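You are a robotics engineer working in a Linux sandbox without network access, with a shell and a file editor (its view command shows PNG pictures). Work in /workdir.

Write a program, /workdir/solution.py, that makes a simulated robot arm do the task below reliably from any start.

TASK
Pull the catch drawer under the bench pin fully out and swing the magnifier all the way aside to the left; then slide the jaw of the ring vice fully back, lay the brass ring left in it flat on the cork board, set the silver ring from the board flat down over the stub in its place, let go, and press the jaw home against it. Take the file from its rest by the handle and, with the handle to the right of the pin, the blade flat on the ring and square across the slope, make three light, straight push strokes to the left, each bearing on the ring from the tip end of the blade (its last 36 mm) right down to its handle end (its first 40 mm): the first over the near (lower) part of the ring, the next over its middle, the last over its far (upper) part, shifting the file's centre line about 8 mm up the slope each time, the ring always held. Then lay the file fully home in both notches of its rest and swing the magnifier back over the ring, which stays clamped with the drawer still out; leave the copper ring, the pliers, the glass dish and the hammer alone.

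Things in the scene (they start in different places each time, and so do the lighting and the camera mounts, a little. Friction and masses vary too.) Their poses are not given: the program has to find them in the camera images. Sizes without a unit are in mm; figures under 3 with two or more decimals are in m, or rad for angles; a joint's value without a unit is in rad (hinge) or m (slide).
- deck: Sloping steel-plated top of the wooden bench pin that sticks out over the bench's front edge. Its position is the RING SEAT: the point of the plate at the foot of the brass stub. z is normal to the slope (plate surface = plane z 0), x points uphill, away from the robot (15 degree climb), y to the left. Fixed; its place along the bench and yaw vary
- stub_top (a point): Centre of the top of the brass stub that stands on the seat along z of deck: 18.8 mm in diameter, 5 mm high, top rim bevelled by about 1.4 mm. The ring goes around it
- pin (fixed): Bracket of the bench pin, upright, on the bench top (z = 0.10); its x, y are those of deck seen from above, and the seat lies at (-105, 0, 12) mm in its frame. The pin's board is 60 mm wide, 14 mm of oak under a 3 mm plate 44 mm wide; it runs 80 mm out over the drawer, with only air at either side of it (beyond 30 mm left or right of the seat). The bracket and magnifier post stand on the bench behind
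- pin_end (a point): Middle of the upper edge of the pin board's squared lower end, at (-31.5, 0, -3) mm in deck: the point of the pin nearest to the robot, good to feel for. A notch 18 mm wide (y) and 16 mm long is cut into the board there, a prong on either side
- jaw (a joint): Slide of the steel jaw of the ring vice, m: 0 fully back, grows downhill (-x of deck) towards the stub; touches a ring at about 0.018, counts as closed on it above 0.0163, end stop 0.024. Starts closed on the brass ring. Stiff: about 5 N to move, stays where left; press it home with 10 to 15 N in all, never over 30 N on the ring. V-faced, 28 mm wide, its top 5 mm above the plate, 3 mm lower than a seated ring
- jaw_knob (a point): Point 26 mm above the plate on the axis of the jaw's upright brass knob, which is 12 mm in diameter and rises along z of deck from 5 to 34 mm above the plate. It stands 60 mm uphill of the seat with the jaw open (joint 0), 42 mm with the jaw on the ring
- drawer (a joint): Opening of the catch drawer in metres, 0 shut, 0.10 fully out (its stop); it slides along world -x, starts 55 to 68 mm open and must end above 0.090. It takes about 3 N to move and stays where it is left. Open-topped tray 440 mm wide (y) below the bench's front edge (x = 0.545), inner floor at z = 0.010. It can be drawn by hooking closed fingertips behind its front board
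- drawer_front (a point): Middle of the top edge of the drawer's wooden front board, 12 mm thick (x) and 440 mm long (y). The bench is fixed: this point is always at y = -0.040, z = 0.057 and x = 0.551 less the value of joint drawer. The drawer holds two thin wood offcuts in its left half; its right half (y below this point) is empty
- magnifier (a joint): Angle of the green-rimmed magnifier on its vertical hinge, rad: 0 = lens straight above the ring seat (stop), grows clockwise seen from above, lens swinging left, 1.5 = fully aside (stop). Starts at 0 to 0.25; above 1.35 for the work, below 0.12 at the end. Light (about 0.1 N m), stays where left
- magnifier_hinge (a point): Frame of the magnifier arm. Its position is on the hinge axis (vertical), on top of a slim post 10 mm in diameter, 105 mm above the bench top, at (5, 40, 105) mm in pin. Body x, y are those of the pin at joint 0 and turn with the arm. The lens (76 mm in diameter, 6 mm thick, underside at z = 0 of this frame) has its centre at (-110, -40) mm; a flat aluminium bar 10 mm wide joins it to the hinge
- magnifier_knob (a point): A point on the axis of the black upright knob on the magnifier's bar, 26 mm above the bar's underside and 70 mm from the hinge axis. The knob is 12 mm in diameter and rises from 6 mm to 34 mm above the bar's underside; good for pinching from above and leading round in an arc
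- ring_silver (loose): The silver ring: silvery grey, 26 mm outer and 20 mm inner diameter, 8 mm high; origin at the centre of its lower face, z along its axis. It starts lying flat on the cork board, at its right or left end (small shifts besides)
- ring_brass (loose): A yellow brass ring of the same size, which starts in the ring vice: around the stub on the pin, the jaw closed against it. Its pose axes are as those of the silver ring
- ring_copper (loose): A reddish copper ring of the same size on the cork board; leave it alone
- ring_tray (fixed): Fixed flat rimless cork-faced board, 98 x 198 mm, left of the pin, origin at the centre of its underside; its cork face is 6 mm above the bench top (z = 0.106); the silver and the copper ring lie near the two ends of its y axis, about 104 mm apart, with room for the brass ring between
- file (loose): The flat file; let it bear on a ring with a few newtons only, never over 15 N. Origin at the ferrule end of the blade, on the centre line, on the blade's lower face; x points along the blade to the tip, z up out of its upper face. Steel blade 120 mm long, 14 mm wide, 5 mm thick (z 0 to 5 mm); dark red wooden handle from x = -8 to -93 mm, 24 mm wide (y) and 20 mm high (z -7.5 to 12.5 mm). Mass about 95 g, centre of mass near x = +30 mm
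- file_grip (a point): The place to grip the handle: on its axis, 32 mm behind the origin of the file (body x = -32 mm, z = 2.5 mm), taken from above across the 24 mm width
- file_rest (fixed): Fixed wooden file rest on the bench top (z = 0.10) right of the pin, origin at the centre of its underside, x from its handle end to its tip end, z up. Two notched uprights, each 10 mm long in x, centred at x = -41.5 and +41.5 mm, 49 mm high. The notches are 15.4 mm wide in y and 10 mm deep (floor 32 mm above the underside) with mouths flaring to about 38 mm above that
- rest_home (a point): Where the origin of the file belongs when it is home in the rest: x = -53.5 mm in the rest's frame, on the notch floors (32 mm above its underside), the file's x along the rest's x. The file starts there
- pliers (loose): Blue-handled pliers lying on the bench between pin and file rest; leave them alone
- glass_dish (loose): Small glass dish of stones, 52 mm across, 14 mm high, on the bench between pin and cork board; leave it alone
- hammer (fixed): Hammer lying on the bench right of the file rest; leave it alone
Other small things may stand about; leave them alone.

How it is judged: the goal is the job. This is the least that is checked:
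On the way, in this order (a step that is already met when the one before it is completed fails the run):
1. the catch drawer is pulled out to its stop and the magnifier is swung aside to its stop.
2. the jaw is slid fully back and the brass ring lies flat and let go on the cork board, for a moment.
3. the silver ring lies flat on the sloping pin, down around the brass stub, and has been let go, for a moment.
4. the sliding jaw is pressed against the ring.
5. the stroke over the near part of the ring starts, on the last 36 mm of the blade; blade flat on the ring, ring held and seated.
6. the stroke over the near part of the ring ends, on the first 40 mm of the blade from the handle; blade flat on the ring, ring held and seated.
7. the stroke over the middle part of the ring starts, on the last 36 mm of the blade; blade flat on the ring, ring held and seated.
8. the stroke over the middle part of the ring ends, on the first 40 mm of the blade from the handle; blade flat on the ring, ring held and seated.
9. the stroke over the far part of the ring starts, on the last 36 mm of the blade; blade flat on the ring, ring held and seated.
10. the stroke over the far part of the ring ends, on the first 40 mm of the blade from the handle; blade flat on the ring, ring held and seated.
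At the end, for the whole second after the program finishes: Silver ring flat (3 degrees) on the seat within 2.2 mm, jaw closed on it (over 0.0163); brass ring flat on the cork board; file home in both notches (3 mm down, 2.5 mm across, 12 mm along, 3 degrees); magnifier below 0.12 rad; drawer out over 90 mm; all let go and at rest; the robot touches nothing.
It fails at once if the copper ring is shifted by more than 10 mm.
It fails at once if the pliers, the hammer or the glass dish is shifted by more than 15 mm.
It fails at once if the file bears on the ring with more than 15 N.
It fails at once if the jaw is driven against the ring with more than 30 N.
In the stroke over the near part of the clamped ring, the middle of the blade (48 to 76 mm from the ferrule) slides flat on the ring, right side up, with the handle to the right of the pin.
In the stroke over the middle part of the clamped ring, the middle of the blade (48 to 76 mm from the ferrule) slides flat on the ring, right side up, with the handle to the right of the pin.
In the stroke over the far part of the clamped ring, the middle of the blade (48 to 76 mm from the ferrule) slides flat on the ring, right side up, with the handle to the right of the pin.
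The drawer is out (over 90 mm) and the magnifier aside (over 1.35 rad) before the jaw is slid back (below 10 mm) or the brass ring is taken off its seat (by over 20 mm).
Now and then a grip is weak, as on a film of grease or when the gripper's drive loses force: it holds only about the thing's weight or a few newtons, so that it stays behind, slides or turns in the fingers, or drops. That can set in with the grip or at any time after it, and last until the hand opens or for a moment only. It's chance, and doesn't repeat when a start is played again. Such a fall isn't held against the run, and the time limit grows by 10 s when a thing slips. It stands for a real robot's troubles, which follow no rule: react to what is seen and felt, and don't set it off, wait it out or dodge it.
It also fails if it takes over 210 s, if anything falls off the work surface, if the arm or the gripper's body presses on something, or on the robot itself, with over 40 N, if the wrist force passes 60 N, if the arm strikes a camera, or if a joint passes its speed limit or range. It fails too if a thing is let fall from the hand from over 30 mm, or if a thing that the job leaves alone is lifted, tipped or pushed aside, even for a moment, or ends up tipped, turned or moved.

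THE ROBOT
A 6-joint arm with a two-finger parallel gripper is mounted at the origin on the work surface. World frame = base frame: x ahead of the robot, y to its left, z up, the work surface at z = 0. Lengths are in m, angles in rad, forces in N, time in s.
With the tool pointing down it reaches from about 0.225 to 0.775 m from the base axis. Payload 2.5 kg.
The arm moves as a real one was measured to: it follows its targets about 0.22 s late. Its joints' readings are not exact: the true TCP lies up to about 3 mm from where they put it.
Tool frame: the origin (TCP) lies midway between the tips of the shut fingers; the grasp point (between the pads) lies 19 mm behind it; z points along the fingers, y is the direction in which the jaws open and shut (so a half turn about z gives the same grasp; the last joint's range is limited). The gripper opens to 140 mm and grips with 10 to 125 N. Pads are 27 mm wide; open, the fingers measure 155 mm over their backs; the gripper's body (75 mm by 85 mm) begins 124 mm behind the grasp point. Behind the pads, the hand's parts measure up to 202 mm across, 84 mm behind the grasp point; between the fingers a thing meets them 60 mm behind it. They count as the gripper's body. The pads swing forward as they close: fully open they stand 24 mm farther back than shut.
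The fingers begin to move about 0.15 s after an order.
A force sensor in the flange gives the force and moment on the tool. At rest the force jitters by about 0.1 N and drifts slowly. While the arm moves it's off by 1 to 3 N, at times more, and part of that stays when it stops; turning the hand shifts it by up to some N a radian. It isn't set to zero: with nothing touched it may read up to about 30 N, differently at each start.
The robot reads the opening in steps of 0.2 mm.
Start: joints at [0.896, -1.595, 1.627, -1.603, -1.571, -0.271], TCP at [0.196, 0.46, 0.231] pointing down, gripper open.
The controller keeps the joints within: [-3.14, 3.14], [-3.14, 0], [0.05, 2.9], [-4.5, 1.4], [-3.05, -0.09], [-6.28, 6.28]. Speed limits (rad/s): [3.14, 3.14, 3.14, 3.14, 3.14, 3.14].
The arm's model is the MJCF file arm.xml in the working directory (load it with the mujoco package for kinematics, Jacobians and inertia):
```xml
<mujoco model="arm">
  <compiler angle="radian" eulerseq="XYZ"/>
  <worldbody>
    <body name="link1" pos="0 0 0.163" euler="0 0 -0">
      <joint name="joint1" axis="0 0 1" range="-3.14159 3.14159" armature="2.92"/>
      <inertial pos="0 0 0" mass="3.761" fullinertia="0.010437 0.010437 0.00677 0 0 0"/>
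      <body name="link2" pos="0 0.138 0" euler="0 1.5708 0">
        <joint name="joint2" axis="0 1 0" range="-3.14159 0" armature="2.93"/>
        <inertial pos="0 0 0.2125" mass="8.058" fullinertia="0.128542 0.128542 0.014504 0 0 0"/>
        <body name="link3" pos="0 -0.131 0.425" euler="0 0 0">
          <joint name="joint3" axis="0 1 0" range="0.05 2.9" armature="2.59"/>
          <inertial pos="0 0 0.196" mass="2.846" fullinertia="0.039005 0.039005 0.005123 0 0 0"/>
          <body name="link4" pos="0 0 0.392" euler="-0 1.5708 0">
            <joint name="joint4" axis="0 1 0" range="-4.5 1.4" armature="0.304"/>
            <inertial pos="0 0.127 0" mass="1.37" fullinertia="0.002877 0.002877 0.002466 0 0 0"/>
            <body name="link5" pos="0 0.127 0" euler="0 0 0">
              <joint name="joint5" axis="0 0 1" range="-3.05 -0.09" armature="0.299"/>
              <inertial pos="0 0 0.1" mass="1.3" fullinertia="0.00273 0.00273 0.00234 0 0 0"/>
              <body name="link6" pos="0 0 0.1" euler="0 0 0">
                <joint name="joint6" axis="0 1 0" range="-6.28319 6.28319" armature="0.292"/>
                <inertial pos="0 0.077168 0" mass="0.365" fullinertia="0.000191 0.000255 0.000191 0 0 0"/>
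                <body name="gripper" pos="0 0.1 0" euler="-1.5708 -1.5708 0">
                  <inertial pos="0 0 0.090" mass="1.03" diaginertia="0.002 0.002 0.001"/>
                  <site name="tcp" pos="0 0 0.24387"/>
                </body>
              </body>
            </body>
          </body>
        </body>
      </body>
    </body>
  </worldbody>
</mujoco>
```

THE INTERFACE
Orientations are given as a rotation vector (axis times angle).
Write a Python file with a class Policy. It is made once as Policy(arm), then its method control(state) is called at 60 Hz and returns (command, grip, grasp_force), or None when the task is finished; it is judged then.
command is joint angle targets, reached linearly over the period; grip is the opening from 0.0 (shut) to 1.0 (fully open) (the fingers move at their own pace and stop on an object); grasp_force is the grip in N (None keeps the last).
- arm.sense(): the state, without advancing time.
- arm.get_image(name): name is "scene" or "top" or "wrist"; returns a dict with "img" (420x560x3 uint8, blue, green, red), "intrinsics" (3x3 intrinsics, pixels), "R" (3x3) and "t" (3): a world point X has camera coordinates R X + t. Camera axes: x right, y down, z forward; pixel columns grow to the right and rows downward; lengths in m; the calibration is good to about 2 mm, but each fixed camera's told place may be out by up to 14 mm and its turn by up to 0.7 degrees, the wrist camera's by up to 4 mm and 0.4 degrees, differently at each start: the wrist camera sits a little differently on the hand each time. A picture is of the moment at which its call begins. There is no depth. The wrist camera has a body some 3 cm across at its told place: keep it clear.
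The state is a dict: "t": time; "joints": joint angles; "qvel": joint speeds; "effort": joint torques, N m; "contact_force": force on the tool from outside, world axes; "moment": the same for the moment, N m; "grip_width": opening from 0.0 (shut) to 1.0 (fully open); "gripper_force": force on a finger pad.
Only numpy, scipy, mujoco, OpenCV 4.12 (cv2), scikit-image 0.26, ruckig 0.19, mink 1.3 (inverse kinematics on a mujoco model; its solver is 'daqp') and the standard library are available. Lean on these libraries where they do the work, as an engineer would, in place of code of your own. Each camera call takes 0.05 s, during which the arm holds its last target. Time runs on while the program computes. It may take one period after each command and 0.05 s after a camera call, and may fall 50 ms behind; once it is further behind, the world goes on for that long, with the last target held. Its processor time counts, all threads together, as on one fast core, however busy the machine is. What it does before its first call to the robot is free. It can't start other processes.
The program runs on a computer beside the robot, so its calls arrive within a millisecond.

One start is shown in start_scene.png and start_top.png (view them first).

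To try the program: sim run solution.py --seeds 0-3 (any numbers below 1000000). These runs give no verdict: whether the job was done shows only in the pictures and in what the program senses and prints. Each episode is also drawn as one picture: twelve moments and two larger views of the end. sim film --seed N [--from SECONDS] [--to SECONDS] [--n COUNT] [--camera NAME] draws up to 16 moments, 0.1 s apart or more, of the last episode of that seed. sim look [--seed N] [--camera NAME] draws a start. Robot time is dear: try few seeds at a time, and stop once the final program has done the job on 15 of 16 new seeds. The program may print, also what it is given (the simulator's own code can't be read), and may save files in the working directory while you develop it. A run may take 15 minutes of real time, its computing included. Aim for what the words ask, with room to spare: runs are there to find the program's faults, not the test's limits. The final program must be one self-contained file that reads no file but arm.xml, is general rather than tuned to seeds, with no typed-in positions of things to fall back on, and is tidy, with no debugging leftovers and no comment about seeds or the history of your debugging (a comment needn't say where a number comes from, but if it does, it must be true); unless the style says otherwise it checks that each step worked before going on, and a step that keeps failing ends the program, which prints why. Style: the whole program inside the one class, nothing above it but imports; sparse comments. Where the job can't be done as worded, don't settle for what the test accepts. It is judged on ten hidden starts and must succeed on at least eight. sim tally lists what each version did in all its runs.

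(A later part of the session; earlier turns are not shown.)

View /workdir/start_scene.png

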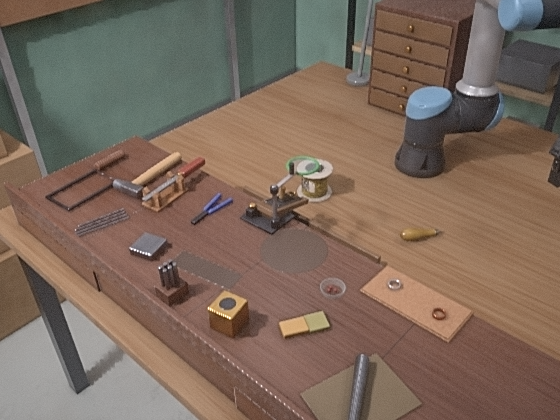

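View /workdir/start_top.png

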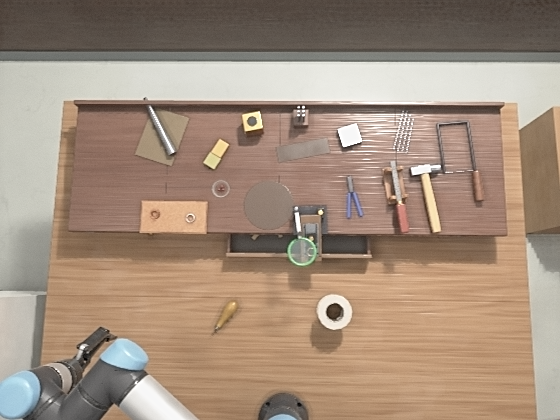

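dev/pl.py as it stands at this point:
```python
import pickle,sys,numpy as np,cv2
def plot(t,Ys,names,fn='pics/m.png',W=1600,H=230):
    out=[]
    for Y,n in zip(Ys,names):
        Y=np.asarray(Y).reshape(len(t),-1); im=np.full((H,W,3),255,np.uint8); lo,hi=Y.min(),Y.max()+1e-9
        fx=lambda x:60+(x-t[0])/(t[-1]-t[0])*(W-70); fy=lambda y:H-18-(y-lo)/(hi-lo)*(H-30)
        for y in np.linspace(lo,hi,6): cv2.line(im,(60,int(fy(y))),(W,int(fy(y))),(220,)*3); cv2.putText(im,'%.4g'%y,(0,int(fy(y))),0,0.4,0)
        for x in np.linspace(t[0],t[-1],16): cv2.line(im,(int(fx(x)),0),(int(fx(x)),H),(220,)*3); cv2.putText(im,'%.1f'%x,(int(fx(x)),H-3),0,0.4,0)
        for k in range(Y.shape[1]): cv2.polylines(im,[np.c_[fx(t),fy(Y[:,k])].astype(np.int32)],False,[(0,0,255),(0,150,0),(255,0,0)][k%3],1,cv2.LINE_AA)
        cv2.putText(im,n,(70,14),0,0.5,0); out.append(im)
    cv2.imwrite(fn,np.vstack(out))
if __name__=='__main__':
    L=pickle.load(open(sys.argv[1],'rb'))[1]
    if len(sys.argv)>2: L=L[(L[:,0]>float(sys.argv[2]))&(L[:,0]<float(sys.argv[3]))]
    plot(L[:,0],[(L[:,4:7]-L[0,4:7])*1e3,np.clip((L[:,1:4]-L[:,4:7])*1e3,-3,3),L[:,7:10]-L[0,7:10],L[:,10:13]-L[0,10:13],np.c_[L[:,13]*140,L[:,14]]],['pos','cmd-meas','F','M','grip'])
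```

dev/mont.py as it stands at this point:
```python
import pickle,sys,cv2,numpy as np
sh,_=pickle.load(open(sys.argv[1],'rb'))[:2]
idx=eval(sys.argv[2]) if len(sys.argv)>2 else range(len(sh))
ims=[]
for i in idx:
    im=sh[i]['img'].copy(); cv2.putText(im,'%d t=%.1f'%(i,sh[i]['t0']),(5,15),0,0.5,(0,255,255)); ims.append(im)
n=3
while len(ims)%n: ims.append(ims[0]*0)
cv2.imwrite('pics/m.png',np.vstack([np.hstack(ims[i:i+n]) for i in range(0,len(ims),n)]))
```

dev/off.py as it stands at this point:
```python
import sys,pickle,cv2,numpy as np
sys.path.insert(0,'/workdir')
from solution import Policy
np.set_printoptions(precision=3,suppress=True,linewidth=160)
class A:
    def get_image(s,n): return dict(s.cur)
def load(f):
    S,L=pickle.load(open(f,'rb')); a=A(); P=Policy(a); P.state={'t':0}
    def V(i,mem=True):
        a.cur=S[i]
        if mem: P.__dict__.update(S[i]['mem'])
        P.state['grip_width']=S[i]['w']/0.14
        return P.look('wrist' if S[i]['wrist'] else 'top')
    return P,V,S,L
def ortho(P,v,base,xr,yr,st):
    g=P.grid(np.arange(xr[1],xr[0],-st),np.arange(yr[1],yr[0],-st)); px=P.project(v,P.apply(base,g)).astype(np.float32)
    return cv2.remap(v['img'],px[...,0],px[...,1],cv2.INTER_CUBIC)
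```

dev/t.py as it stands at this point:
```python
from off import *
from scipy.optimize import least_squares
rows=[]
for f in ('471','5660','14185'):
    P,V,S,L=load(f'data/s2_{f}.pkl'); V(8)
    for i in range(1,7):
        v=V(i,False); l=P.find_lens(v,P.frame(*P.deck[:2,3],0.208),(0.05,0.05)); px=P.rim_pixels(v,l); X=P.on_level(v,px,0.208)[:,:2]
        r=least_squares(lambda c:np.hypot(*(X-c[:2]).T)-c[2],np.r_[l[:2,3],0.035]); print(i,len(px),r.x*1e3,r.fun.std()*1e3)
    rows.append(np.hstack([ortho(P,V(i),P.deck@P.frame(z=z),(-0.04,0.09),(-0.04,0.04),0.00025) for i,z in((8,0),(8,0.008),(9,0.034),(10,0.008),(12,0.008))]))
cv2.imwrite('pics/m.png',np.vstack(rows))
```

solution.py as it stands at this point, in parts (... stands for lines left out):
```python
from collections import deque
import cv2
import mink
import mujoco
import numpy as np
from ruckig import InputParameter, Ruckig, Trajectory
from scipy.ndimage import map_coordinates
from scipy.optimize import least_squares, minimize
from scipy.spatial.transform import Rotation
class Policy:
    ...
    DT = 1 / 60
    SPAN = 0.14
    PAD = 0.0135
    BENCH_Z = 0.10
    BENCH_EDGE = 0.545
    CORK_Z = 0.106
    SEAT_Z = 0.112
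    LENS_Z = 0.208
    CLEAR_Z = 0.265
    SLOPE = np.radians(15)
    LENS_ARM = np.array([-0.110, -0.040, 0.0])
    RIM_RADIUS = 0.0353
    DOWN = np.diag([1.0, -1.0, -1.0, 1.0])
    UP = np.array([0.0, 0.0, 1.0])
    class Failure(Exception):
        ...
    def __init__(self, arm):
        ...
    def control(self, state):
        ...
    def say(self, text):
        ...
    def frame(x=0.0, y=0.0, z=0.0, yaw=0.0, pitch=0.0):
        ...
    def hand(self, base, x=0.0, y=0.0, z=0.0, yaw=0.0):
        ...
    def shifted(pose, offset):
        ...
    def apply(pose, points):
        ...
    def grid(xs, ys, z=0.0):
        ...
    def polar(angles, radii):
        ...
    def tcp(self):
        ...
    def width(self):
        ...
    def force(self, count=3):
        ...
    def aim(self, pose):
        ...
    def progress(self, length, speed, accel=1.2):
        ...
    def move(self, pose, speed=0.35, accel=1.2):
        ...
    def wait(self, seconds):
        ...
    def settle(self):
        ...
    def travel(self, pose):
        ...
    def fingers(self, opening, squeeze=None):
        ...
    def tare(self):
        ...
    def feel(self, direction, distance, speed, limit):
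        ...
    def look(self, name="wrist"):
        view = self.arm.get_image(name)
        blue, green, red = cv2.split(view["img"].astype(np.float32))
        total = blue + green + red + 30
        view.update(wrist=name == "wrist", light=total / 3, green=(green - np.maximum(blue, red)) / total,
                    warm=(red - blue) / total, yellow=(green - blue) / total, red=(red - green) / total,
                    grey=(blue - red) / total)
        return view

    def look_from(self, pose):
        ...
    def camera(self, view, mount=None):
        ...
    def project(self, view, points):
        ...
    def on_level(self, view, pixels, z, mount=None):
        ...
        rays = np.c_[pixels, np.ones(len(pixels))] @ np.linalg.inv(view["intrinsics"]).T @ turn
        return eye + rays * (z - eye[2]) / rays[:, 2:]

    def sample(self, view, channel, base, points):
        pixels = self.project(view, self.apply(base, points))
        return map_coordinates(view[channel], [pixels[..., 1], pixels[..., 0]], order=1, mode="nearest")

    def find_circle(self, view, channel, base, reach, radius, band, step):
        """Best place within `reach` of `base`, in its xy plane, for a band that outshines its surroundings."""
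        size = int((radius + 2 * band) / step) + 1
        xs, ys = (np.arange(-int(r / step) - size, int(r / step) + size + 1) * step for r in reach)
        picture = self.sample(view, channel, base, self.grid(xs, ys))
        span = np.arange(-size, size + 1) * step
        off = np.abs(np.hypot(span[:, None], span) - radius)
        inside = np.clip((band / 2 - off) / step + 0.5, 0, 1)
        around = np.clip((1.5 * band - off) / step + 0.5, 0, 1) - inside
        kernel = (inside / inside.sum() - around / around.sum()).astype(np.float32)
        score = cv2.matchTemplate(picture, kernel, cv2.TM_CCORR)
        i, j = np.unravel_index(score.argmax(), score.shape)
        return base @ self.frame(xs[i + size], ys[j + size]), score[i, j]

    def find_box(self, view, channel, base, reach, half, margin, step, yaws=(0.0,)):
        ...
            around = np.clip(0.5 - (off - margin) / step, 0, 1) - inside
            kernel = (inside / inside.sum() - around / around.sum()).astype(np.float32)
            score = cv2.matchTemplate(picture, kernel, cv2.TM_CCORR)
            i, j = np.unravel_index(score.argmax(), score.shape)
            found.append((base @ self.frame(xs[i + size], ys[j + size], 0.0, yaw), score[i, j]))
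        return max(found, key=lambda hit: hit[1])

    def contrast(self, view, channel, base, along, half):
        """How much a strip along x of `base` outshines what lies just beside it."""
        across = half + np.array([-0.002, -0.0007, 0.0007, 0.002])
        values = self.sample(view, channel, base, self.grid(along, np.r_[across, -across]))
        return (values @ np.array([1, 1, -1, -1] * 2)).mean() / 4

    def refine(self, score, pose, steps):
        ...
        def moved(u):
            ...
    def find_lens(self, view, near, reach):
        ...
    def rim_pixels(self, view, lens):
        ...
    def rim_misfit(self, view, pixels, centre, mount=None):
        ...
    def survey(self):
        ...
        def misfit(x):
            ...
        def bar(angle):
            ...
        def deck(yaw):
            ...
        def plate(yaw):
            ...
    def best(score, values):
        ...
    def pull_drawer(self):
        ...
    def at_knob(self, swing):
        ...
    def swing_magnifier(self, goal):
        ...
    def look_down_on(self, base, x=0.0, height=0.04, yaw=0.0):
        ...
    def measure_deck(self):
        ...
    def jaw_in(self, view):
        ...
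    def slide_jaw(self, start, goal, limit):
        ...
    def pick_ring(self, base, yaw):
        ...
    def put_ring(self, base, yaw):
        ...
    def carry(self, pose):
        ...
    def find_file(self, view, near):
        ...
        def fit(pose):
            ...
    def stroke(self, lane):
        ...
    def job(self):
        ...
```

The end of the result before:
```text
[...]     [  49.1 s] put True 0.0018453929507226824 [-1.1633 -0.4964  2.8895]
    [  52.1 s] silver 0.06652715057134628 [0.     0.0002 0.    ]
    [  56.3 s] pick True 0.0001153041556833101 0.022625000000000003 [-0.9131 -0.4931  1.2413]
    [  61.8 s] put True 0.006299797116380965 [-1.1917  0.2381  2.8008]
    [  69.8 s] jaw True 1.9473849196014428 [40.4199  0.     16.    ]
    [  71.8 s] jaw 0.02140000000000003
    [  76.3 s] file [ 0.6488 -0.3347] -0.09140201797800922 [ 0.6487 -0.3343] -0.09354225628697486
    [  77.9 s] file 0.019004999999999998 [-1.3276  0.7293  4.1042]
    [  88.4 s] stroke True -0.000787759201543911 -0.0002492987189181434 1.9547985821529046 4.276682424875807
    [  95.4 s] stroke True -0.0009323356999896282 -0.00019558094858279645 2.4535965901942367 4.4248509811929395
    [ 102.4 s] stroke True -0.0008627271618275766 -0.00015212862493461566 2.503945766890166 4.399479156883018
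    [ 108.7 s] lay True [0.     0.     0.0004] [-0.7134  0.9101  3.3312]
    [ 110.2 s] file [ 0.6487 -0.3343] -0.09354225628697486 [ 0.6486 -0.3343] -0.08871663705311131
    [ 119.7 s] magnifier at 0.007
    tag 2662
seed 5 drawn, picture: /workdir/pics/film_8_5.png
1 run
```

```bash
cd /workdir; python dev/pl.py data/s2_471.pkl 13 37; python dev/pl.py data/r_2662.pkl 32 71; cp pics/m.png pics/m0.png; python dev/pl.py data/r_2662.pkl 76 110; cp pics/m.png pics/m1.png;  python dev/mont.py data/r_2662.pkl 'range(10,19)'; cp pics/m.png pics/m2.png;  python dev/mont.py data/r_2662.pkl 'range(20,29)'
```

View /workdir/pics/m0.png

View /workdir/pics/m1.png

View /workdir/pics/m2.png

View /workdir/pics/m.png

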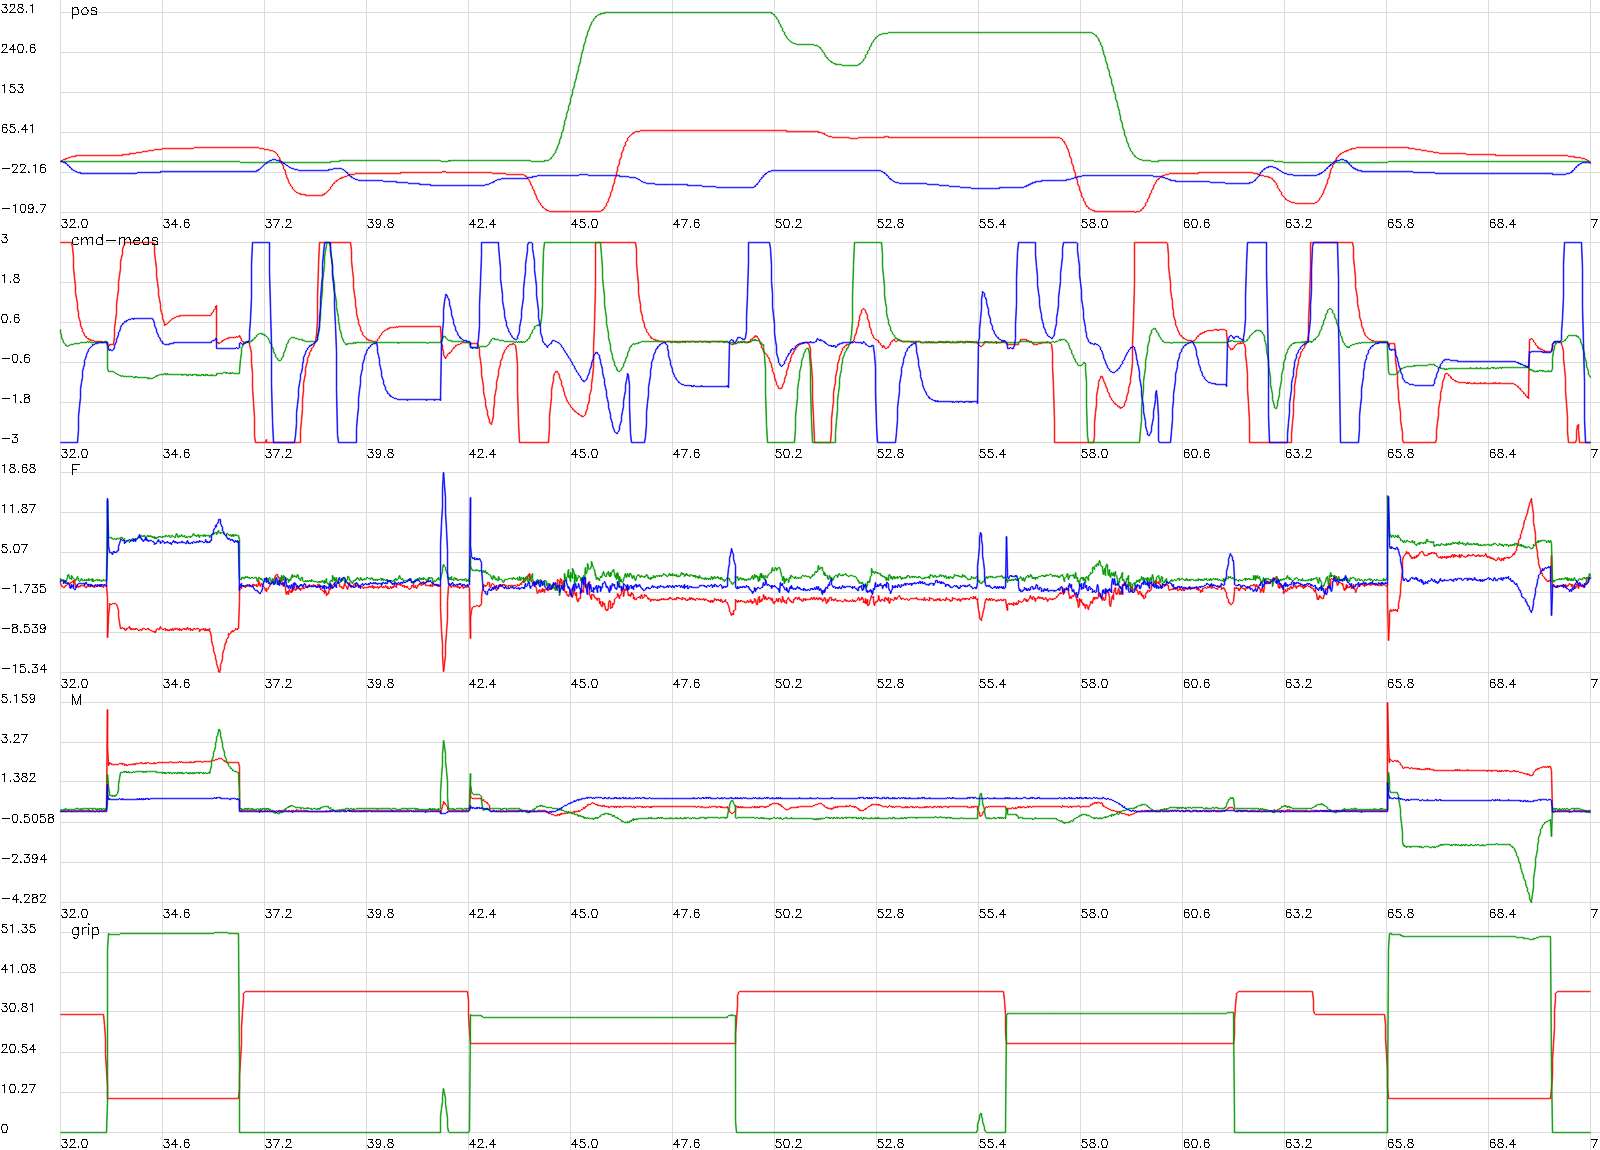

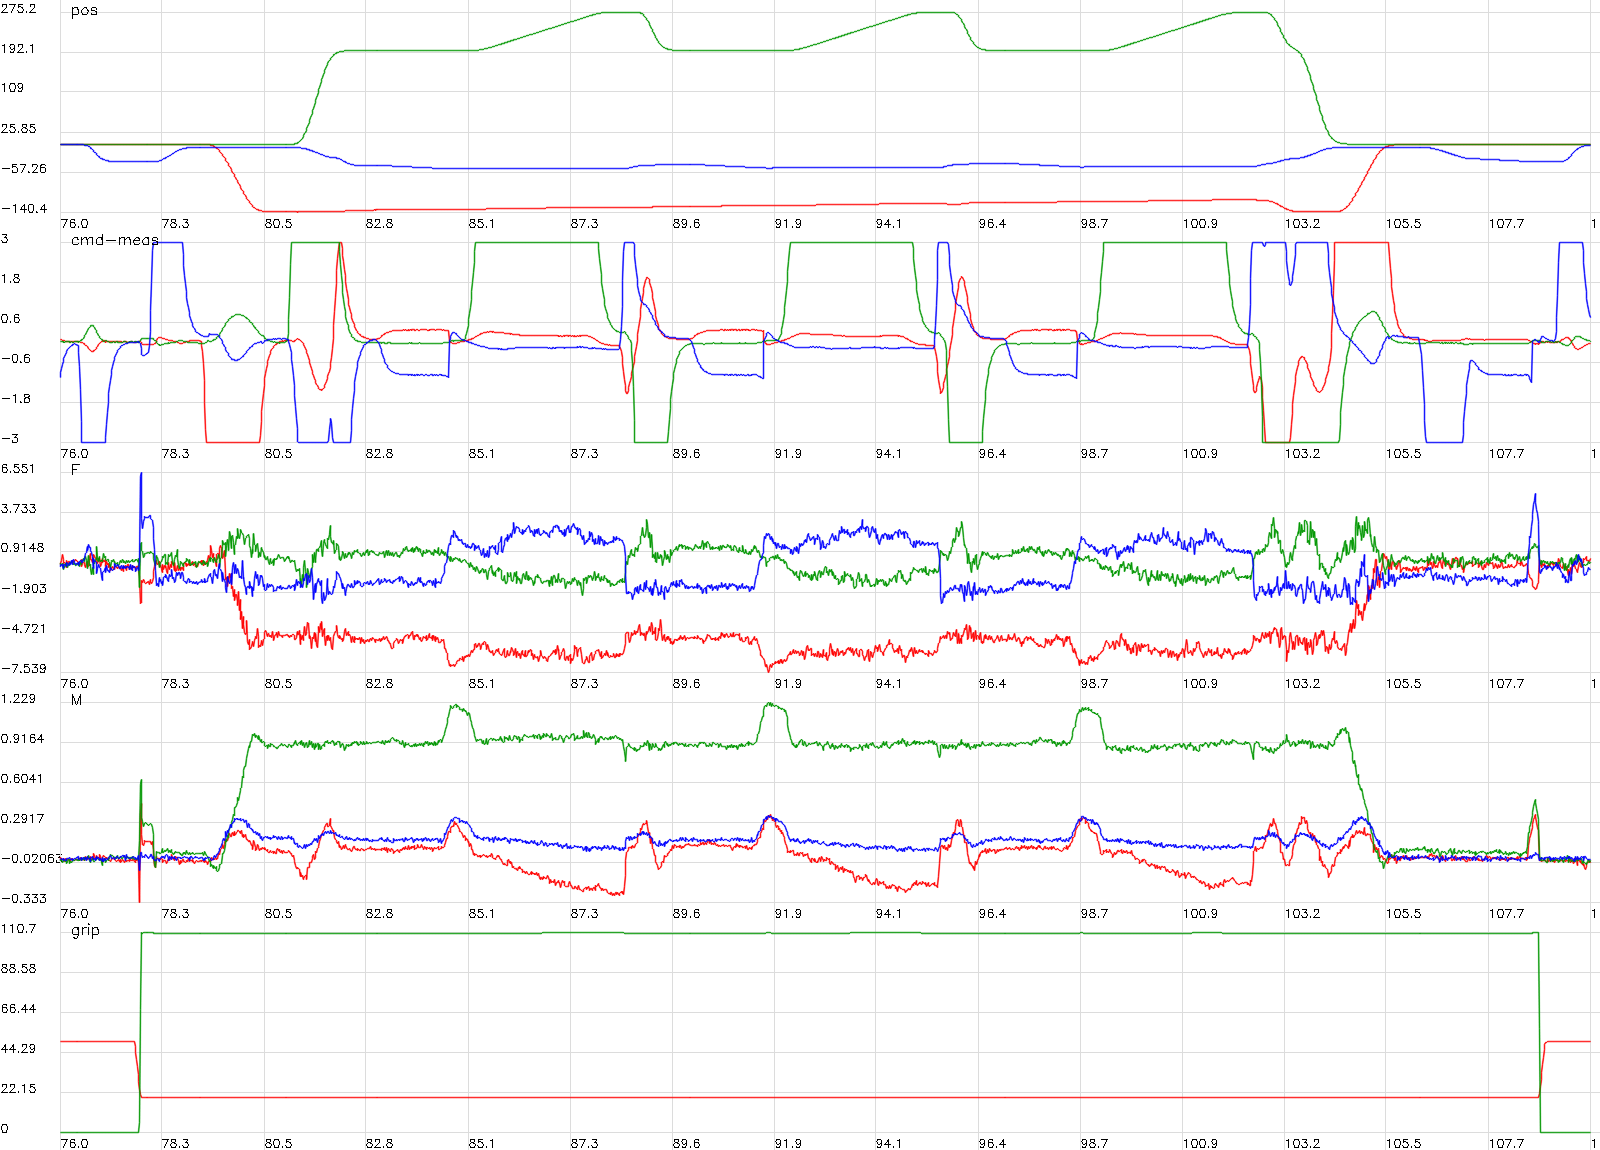

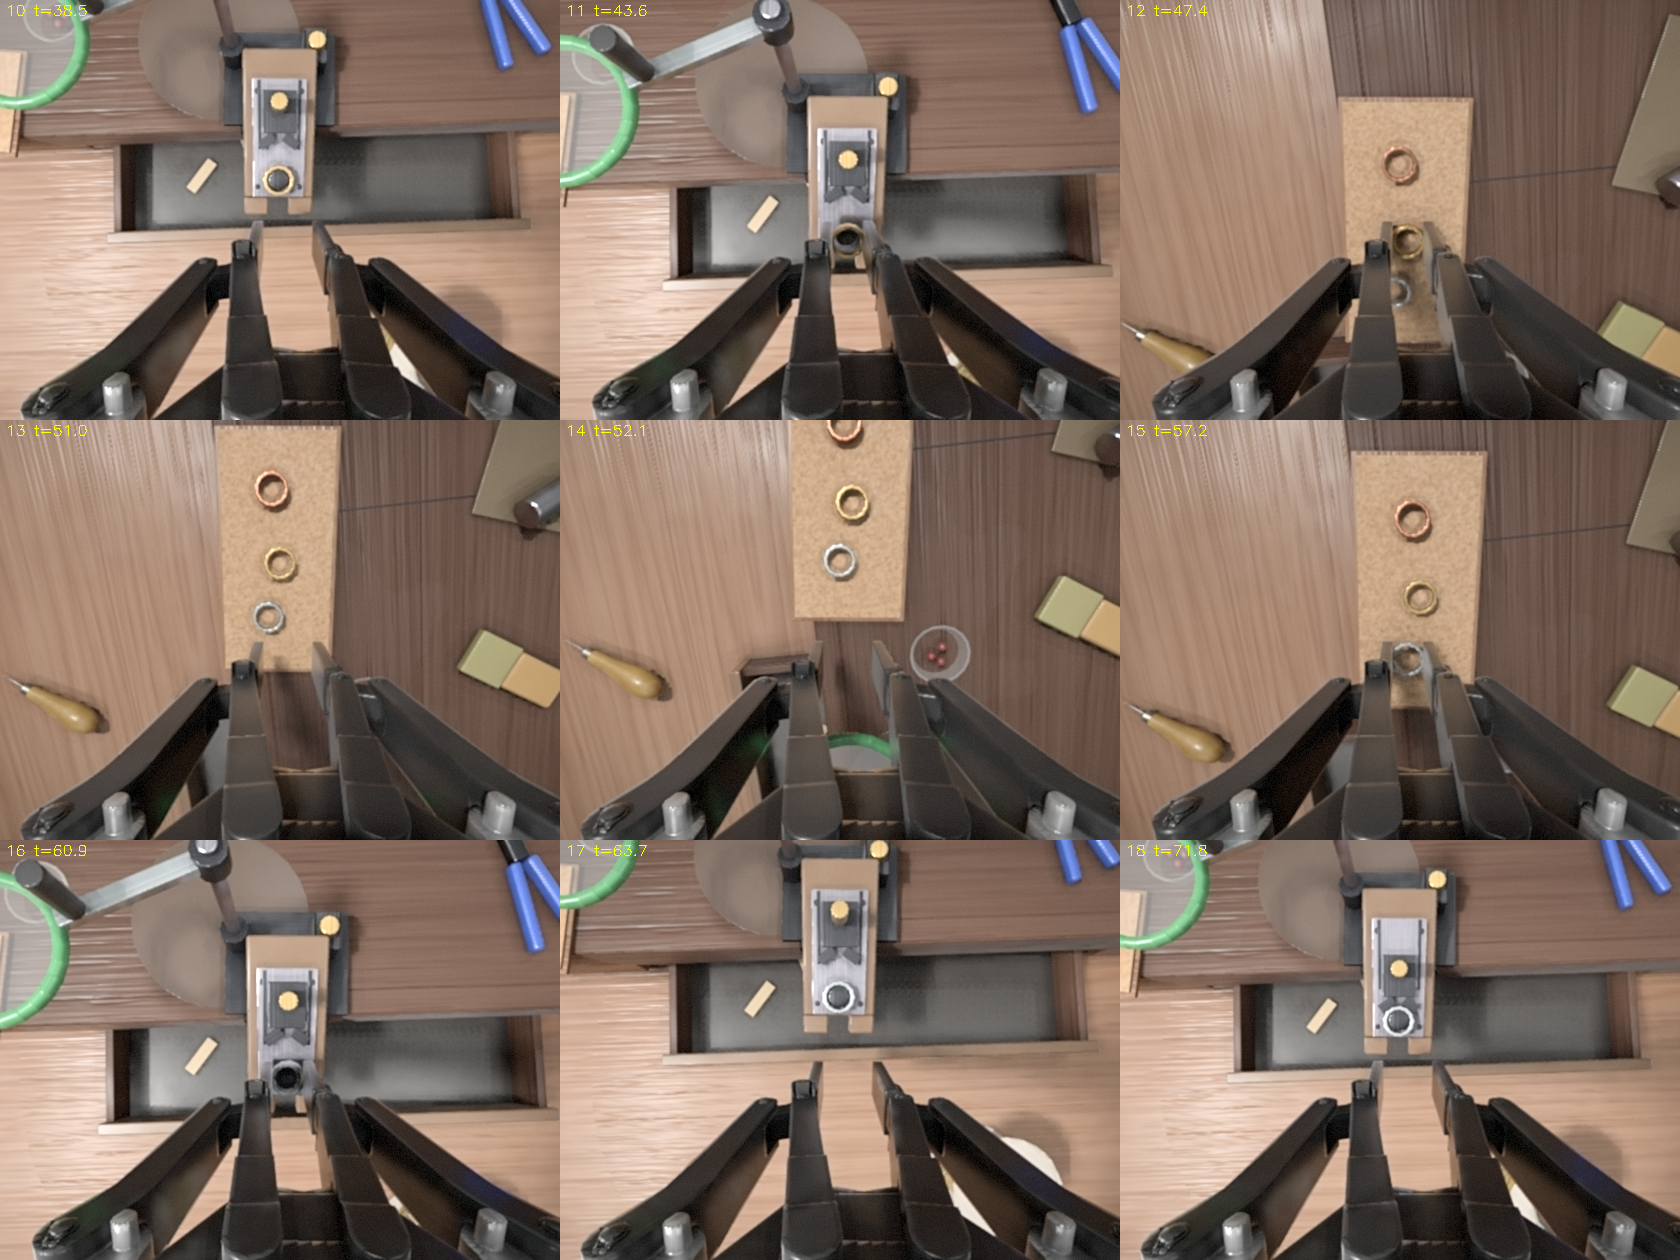

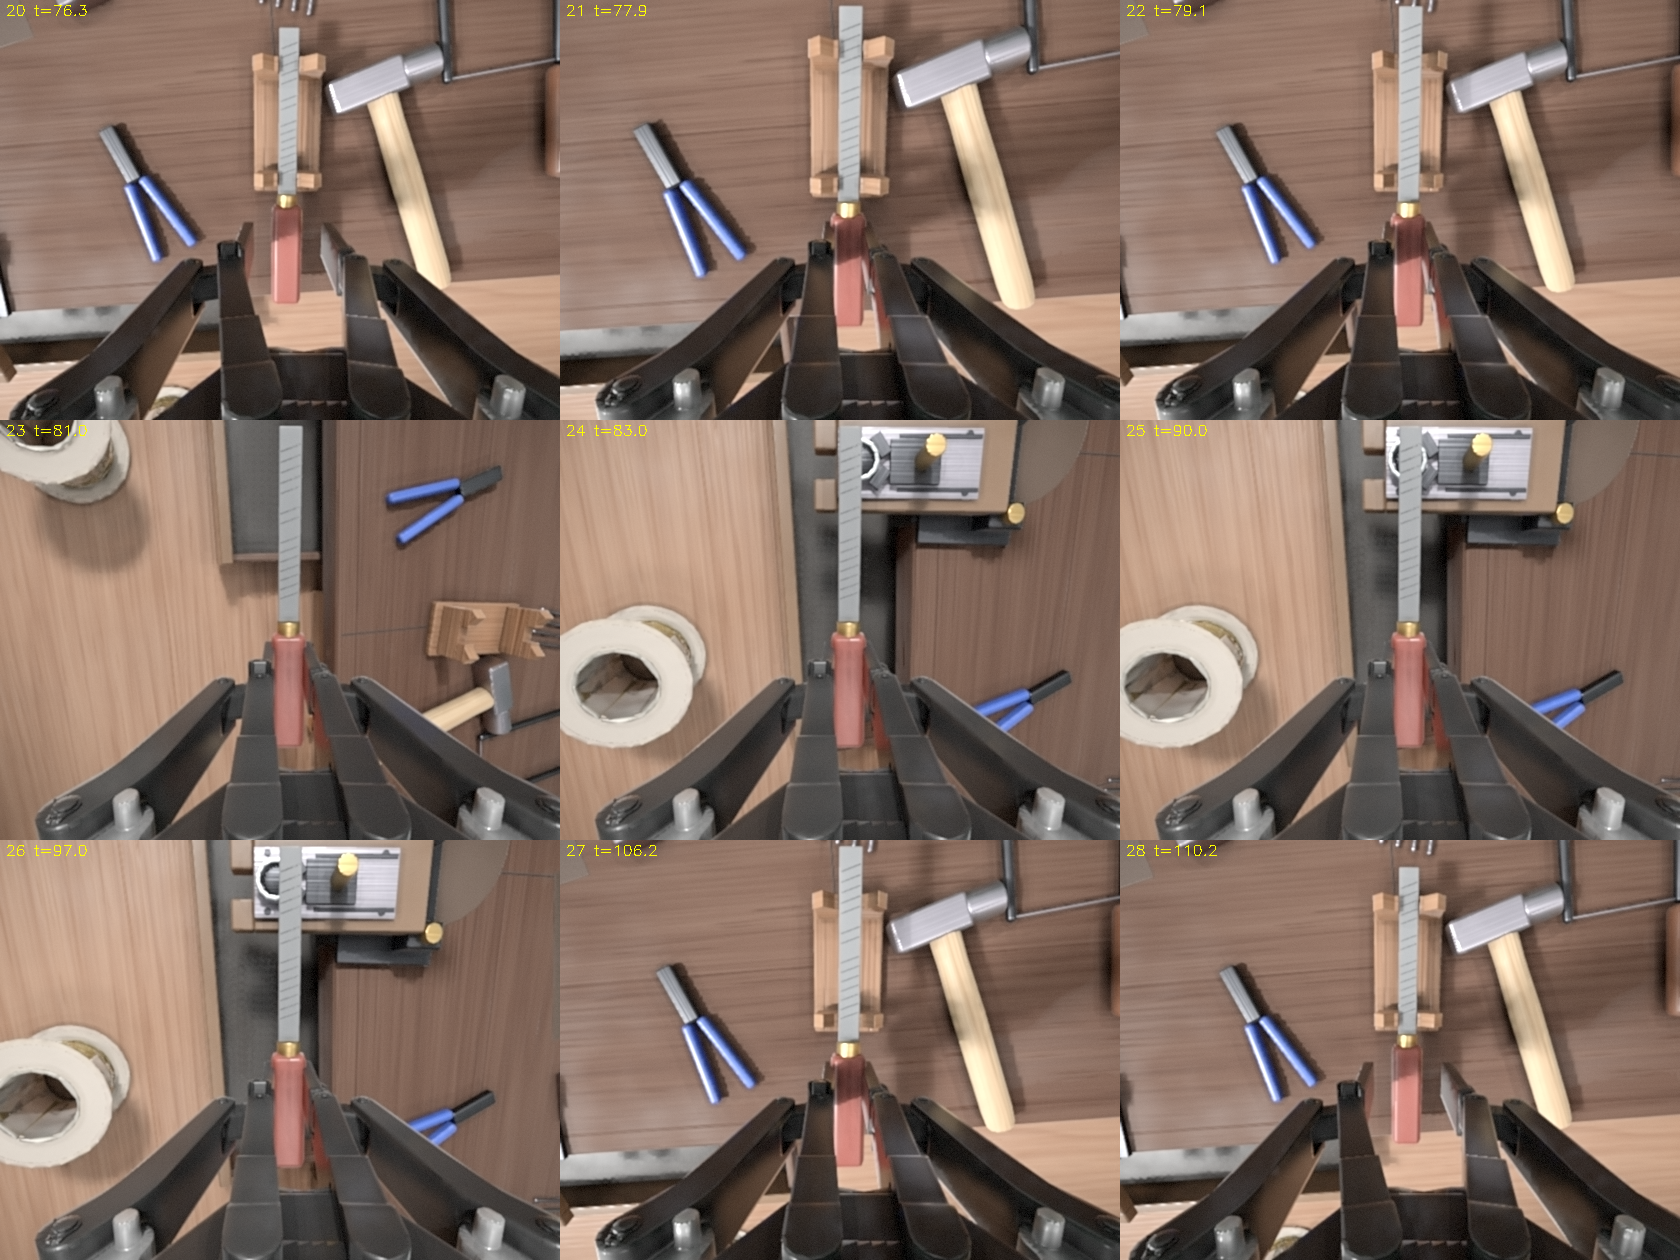

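```bash
cd /workdir; cat > dev/t.py <<'E'
from off import *
P,V,S,L=load('data/r_2662.pkl'); V(17); D=P.deck.copy()
def mark(im):
    for r in (10,13): cv2.circle(im,(200,200),r*8,(0,255,0),1)
    return im
o=lambda i,b,z:mark(ortho(P,V(i,False),b@P.frame(z=z),(-0.025,0.025),(-0.025,0.025),0.000125))
r1=[o(i,D,0.008) for i in (9,10,17,18)]
r2=[o(i,S[i]['tcp']@P.DOWN,0.0065) for i in (11,12,15,16)]
v=V(9,False)
g=P.grid(np.arange(0.025,-0.025,-0.000125),np.arange(0.025,-0.025,-0.000125))
r3=[cv2.cvtColor(cv2.normalize(P.sample(v,c,D@P.frame(z=0.008),g),None,0,255,cv2.NORM_MINMAX).astype(np.uint8),cv2.COLOR_GRAY2BGR) for c in ('yellow','light')]+[o(13,P.board,0.008),o(14,P.silver,0)]
cv2.imwrite('pics/m.png',np.vstack([np.hstack([x[:400,:400] for x in r]) for r in (r1,r2,r3)]))
E
python dev/t.py
```

View /workdir/pics/m.png

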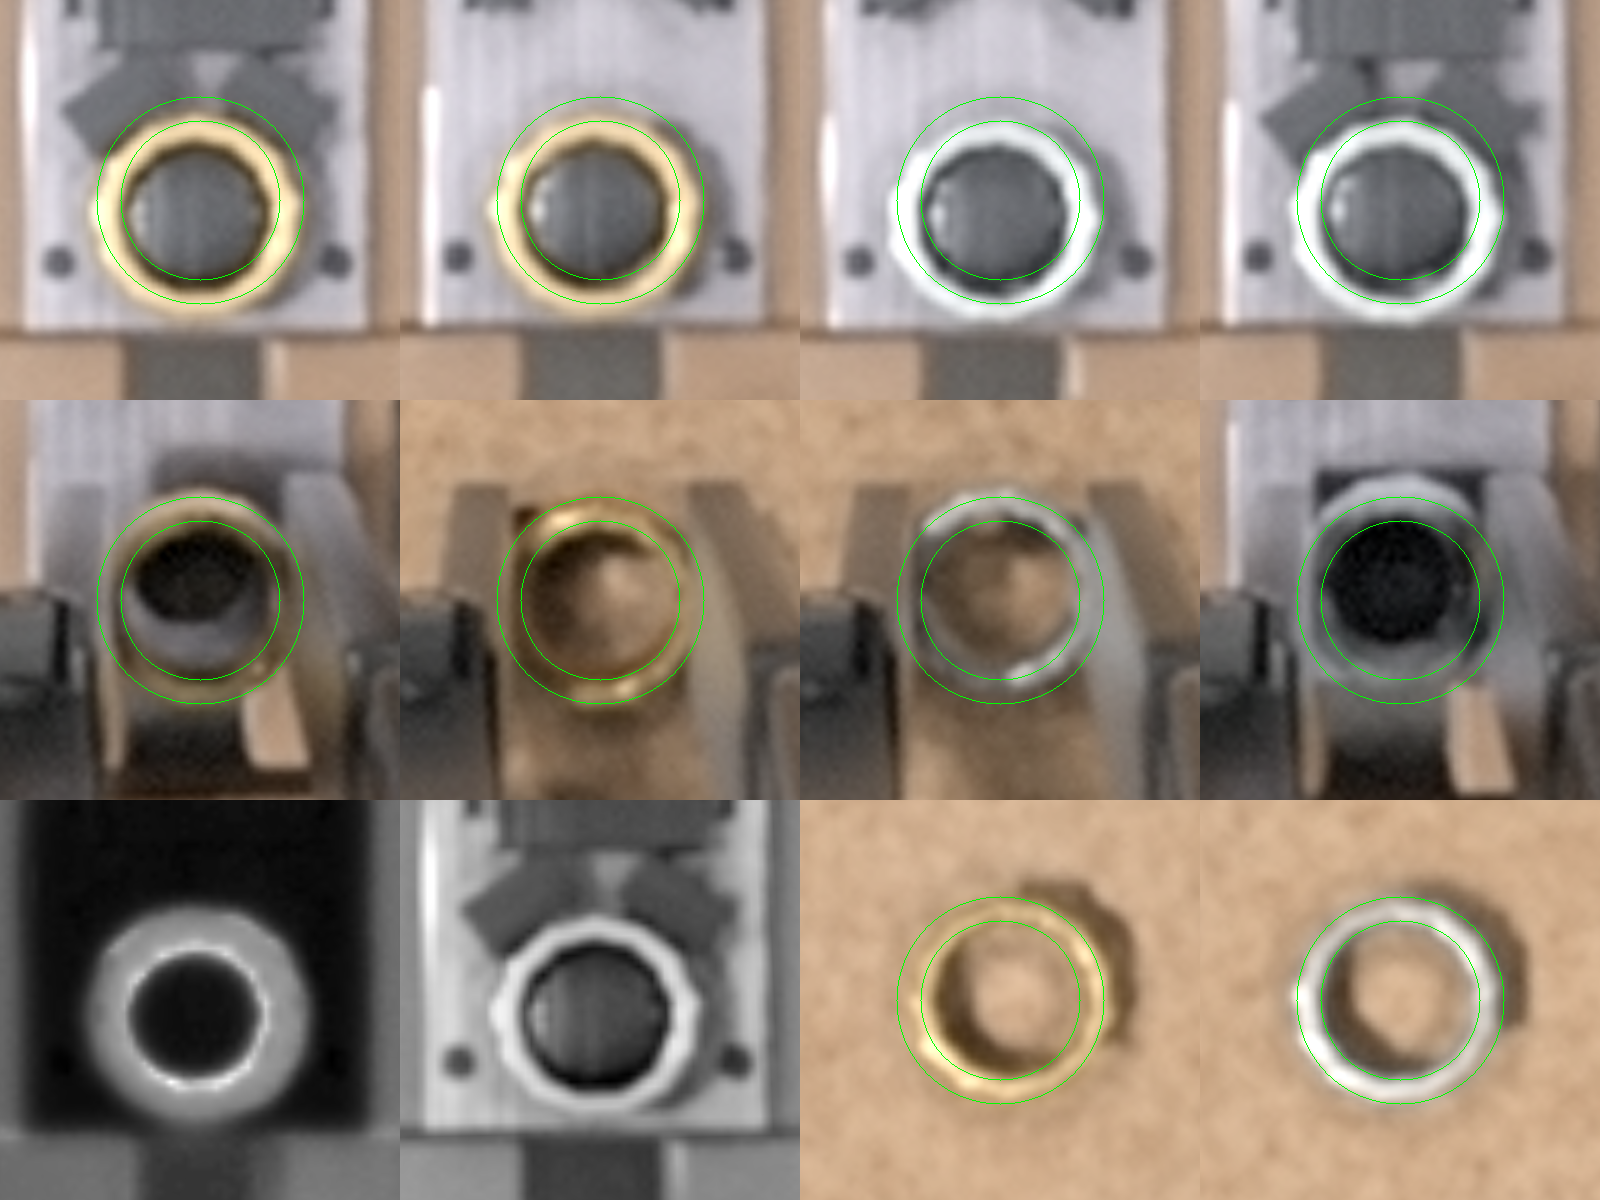

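```bash
cd /workdir; python - <<'E'
s=open('solution.py').read()
a=s.index('    def find_circle'); b=s.index('    def contrast')
s=s[:a]+'''    def match(self, view, channel, base, reach, step, size, kernels):
        """Slide kernels over the view, rectified to the xy plane of `base`; the best (x, y, index, score)."""
        count = int(size / step) + 1
        xs, ys = (np.arange(-int(r / step) - count, int(r / step) + count + 1) * step for r in reach)
        picture = self.sample(view, channel, base, self.grid(xs, ys))
        span = np.arange(-count, count + 1) * step
        scores = []
        for kernel in kernels(self.grid(span, span)):
            plus, minus = np.clip(kernel, 0, None), np.clip(-kernel, 0, None)
            scores.append(cv2.matchTemplate(picture, np.float32(plus / plus.sum() - minus / minus.sum()), cv2.TM_CCORR))
        k, i, j = np.unravel_index(np.argmax(scores), np.shape(scores))
        return xs[i + count], ys[j + count], k, scores[k][i, j]

    def find_circle(self, view, channel, base, reach, radius, band, step):
        """A circular band (or, with radius 0, a disc) that outshines its surroundings."""
        def kernels(points):
            off = (np.linalg.norm(points, axis=-1) - radius) / (band / 2)
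            yield (1 - off ** 2) * np.exp(-off ** 2 / 2)
        x, y, _, score = self.match(view, channel, base, reach, step, radius + 1.6 * band, kernels)
        return base @ self.frame(x, y), score

    def find_box(self, view, channel, base, reach, half, margin, step, yaws=(0.0,)):
        """A rectangle that outshines a margin round it."""
        def kernels(points):
            for yaw in yaws:
                off = (np.abs(self.apply(self.frame(yaw=-yaw), points)[..., :2]) - half).max(-1)
                yield 2 * np.clip(0.5 - off / step, 0, 1) - np.clip(0.5 - (off - margin) / step, 0, 1)
        x, y, k, score = self.match(view, channel, base, reach, step, np.hypot(*half) + 1.5 * margin, kernels)
        return base @ self.frame(x, y, 0.0, yaws[k]), score

'''+s[b:]
s=s.replace("grey=(blue - red) / total)","grey=(blue - red) / total, gold=(2 * green - red - blue) / total)")
open('solution.py','w').write(s)
E
cat > dev/t.py <<'E'
from off import *
import time
for f,ii in (('s2_471',(8,9,10)),('s2_5660',(8,9,10)),('s2_14185',(8,9,10)),('r_2662',(9,10,17,18))):
    P,V,S,L=load(f'data/{f}.pkl'); V(ii[0]); D=P.deck.copy(); I=np.linalg.inv(D); print(f)
    for i in ii:
        v=V(i,False); o=[]
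        for ch,r,b,z,x in (('gold',0.0113,0.005,0.008,0),('warm',0.0113,0.005,0.008,0),('light',0.0112,0.003,0.008,0),('gold',0,0.010,0.034,0.05),('light',0,0.010,0.034,0.05)):
            t=time.time(); p,sc=P.find_circle(v,ch,D@P.frame(x,z=z),(0.012 if x else 0.006,0.006),r,b,0.0002); o.append('%s %s %.3f'%(ch,((I@p)[:2,3]*1e3).round(1),sc))
        along=np.r_[-0.012:0.0:0.001,0.022:0.078:0.002]
        pl=P.refine(lambda pose:P.contrast(v,'grey',pose,along,0.022),D,np.array([0,0.001,0.01]))
        x=P.best(lambda x:P.contrast(v,'grey',pl@P.frame(x+0.0325,yaw=np.pi/2),np.r_[-0.02:-0.011:0.001,0.012:0.021:0.001],0.0475),np.arange(-0.004,0.004,0.0005))
        print(i,' | '.join(o),'| plate %.1f %.1f %.4f'%(x*1e3,(I@pl)[1,3]*1e3,(I@pl)[1,0]))
for i in (13,14):
    v=V(i,False); P.__dict__.update(S[14]['mem'])
    for ch in ('grey','gold'):
        p,sc=P.find_circle(v,ch,P.board@P.frame(z=0.008),(0.035,0.08),0.0113,0.005,0.0004); print(i,ch,p[:2,3]*1e3,sc)
E
python dev/t.py
```

```text
s2_471
8 gold [-0.8  1.4] 0.023 | warm [-0.6  1.2] 0.087 | light [-0.8  1.6] 82.782 | gold [41.2  1. ] 0.042 | light [40.4  0.8] 91.538 | plate -0.4 1.3 -0.0197
9 gold [-0.6  1.2] 0.021 | warm [0.2 1.2] 0.084 | light [-0.4  1.8] 84.786 | gold [41.8  1.2] 0.040 | light [41.4  0.8] 100.698 | plate 0.4 1.5 -0.0194
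10 gold [-0.4  1.6] 0.023 | warm [0.2 1.4] 0.093 | light [-0.2  1.8] 86.672 | gold [42.   1.2] 0.043 | light [41.4  1.2] 99.536 | plate 0.4 1.6 -0.0186
s2_5660
8 gold [-0.8  0.8] 0.024 | warm [-0.8  0.8] 0.078 | light [-0.8  1.2] 60.260 | gold [41.6  0.4] 0.043 | light [40.8  0.6] 76.246 | plate -0.7 0.8 -0.0122
9 gold [-0.2  0.8] 0.023 | warm [-0.   0.8] 0.078 | light [-0.2  1.4] 60.220 | gold [42.4  0.8] 0.042 | light [42.   0.8] 72.973 | plate 0.0 1.0 -0.0122
10 gold [0. 1.] 0.025 | warm [0.2 1. ] 0.085 | light [0.  1.4] 64.141 | gold [42.6  1. ] 0.043 | light [42.2  1.2] 73.402 | plate 0.0 1.1 -0.0129
s2_14185
8 gold [-0.6  1.2] 0.021 | warm [-0.6  1. ] 0.084 | light [-1.   0.8] 48.327 | gold [42.2  0.8] 0.041 | light [40.4  0.6] 72.794 | plate -0.6 1.1 -0.0112
9 gold [-0.2  1.2] 0.020 | warm [0.2 1. ] 0.073 | light [-0.8  1. ] 58.283 | gold [42.8  1. ] 0.036 | light [41.4  0.8] 75.703 | plate 0.4 1.2 -0.0136
10 gold [-0.2  1.4] 0.025 | warm [0.4 1.4] 0.082 | light [-0.6  1.2] 73.920 | gold [43.  1.] 0.038 | light [41.4  1. ] 73.060 | plate 0.7 1.2 -0.0106
r_2662
9 gold [0.  0.8] 0.035 | warm [0.4 0.4] 0.082 | light [-0.4  1. ] 86.660 | gold [42.   0.6] 0.051 | light [40.4  0.4] 84.213 | plate 0.3 0.7 -0.0130
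10 gold [0.  0.8] 0.032 | warm [0.  0.4] 0.074 | light [-0.2  1.2] 71.908 | gold [59.6  0.2] 0.050 | light [58.2  0.2] 86.894 | plate 0.6 1.0 -0.0161
17 gold [-0.8  1. ] 0.013 | warm [0.4 1.2] -0.001 | light [-0.8  1.2] 91.056 | gold [59.   0.2] 0.051 | light [57.6  0.4] 78.889 | plate 0.4 0.7 -0.0136
18 gold [-0.8  0.6] 0.012 | warm [-0.2  1. ] 0.000 | light [-0.8  1. ] 108.513 | gold [40.8  0.8] 0.049 | light [39.6  0.2] 91.109 | plate 0.6 0.9 -0.0148
13 grey [574.455 278.226] 0.07969363
13 gold [589.158 319.966] 0.026761785
14 grey [574.407 277.829] 0.08878438
14 gold [589.11  319.569] 0.034676373
```

```bash
cd /workdir; cat > dev/t.py <<'E'
from off import *
from pl import plot
P,V,S,L=load('data/r_2662.pkl'); ref=V(21); base=S[21]['tcp']@np.linalg.inv(P.grasp)
xs=np.arange(-0.12,0.135,0.0005); Y={c:[] for c in ('red','gold','grey','light')}
for i in range(21,28):
    v=V(i,False); v.update(R=ref['R'],t=ref['t'])
    for c in Y: Y[c].append(P.sample(v,c,base,P.grid(xs,np.linspace(-0.004,0.004,7),0.011)).mean(1))
plot(xs*1e3,[np.array(y).T for y in Y.values()],list(Y))
E
python dev/t.py
```

View /workdir/pics/m.png

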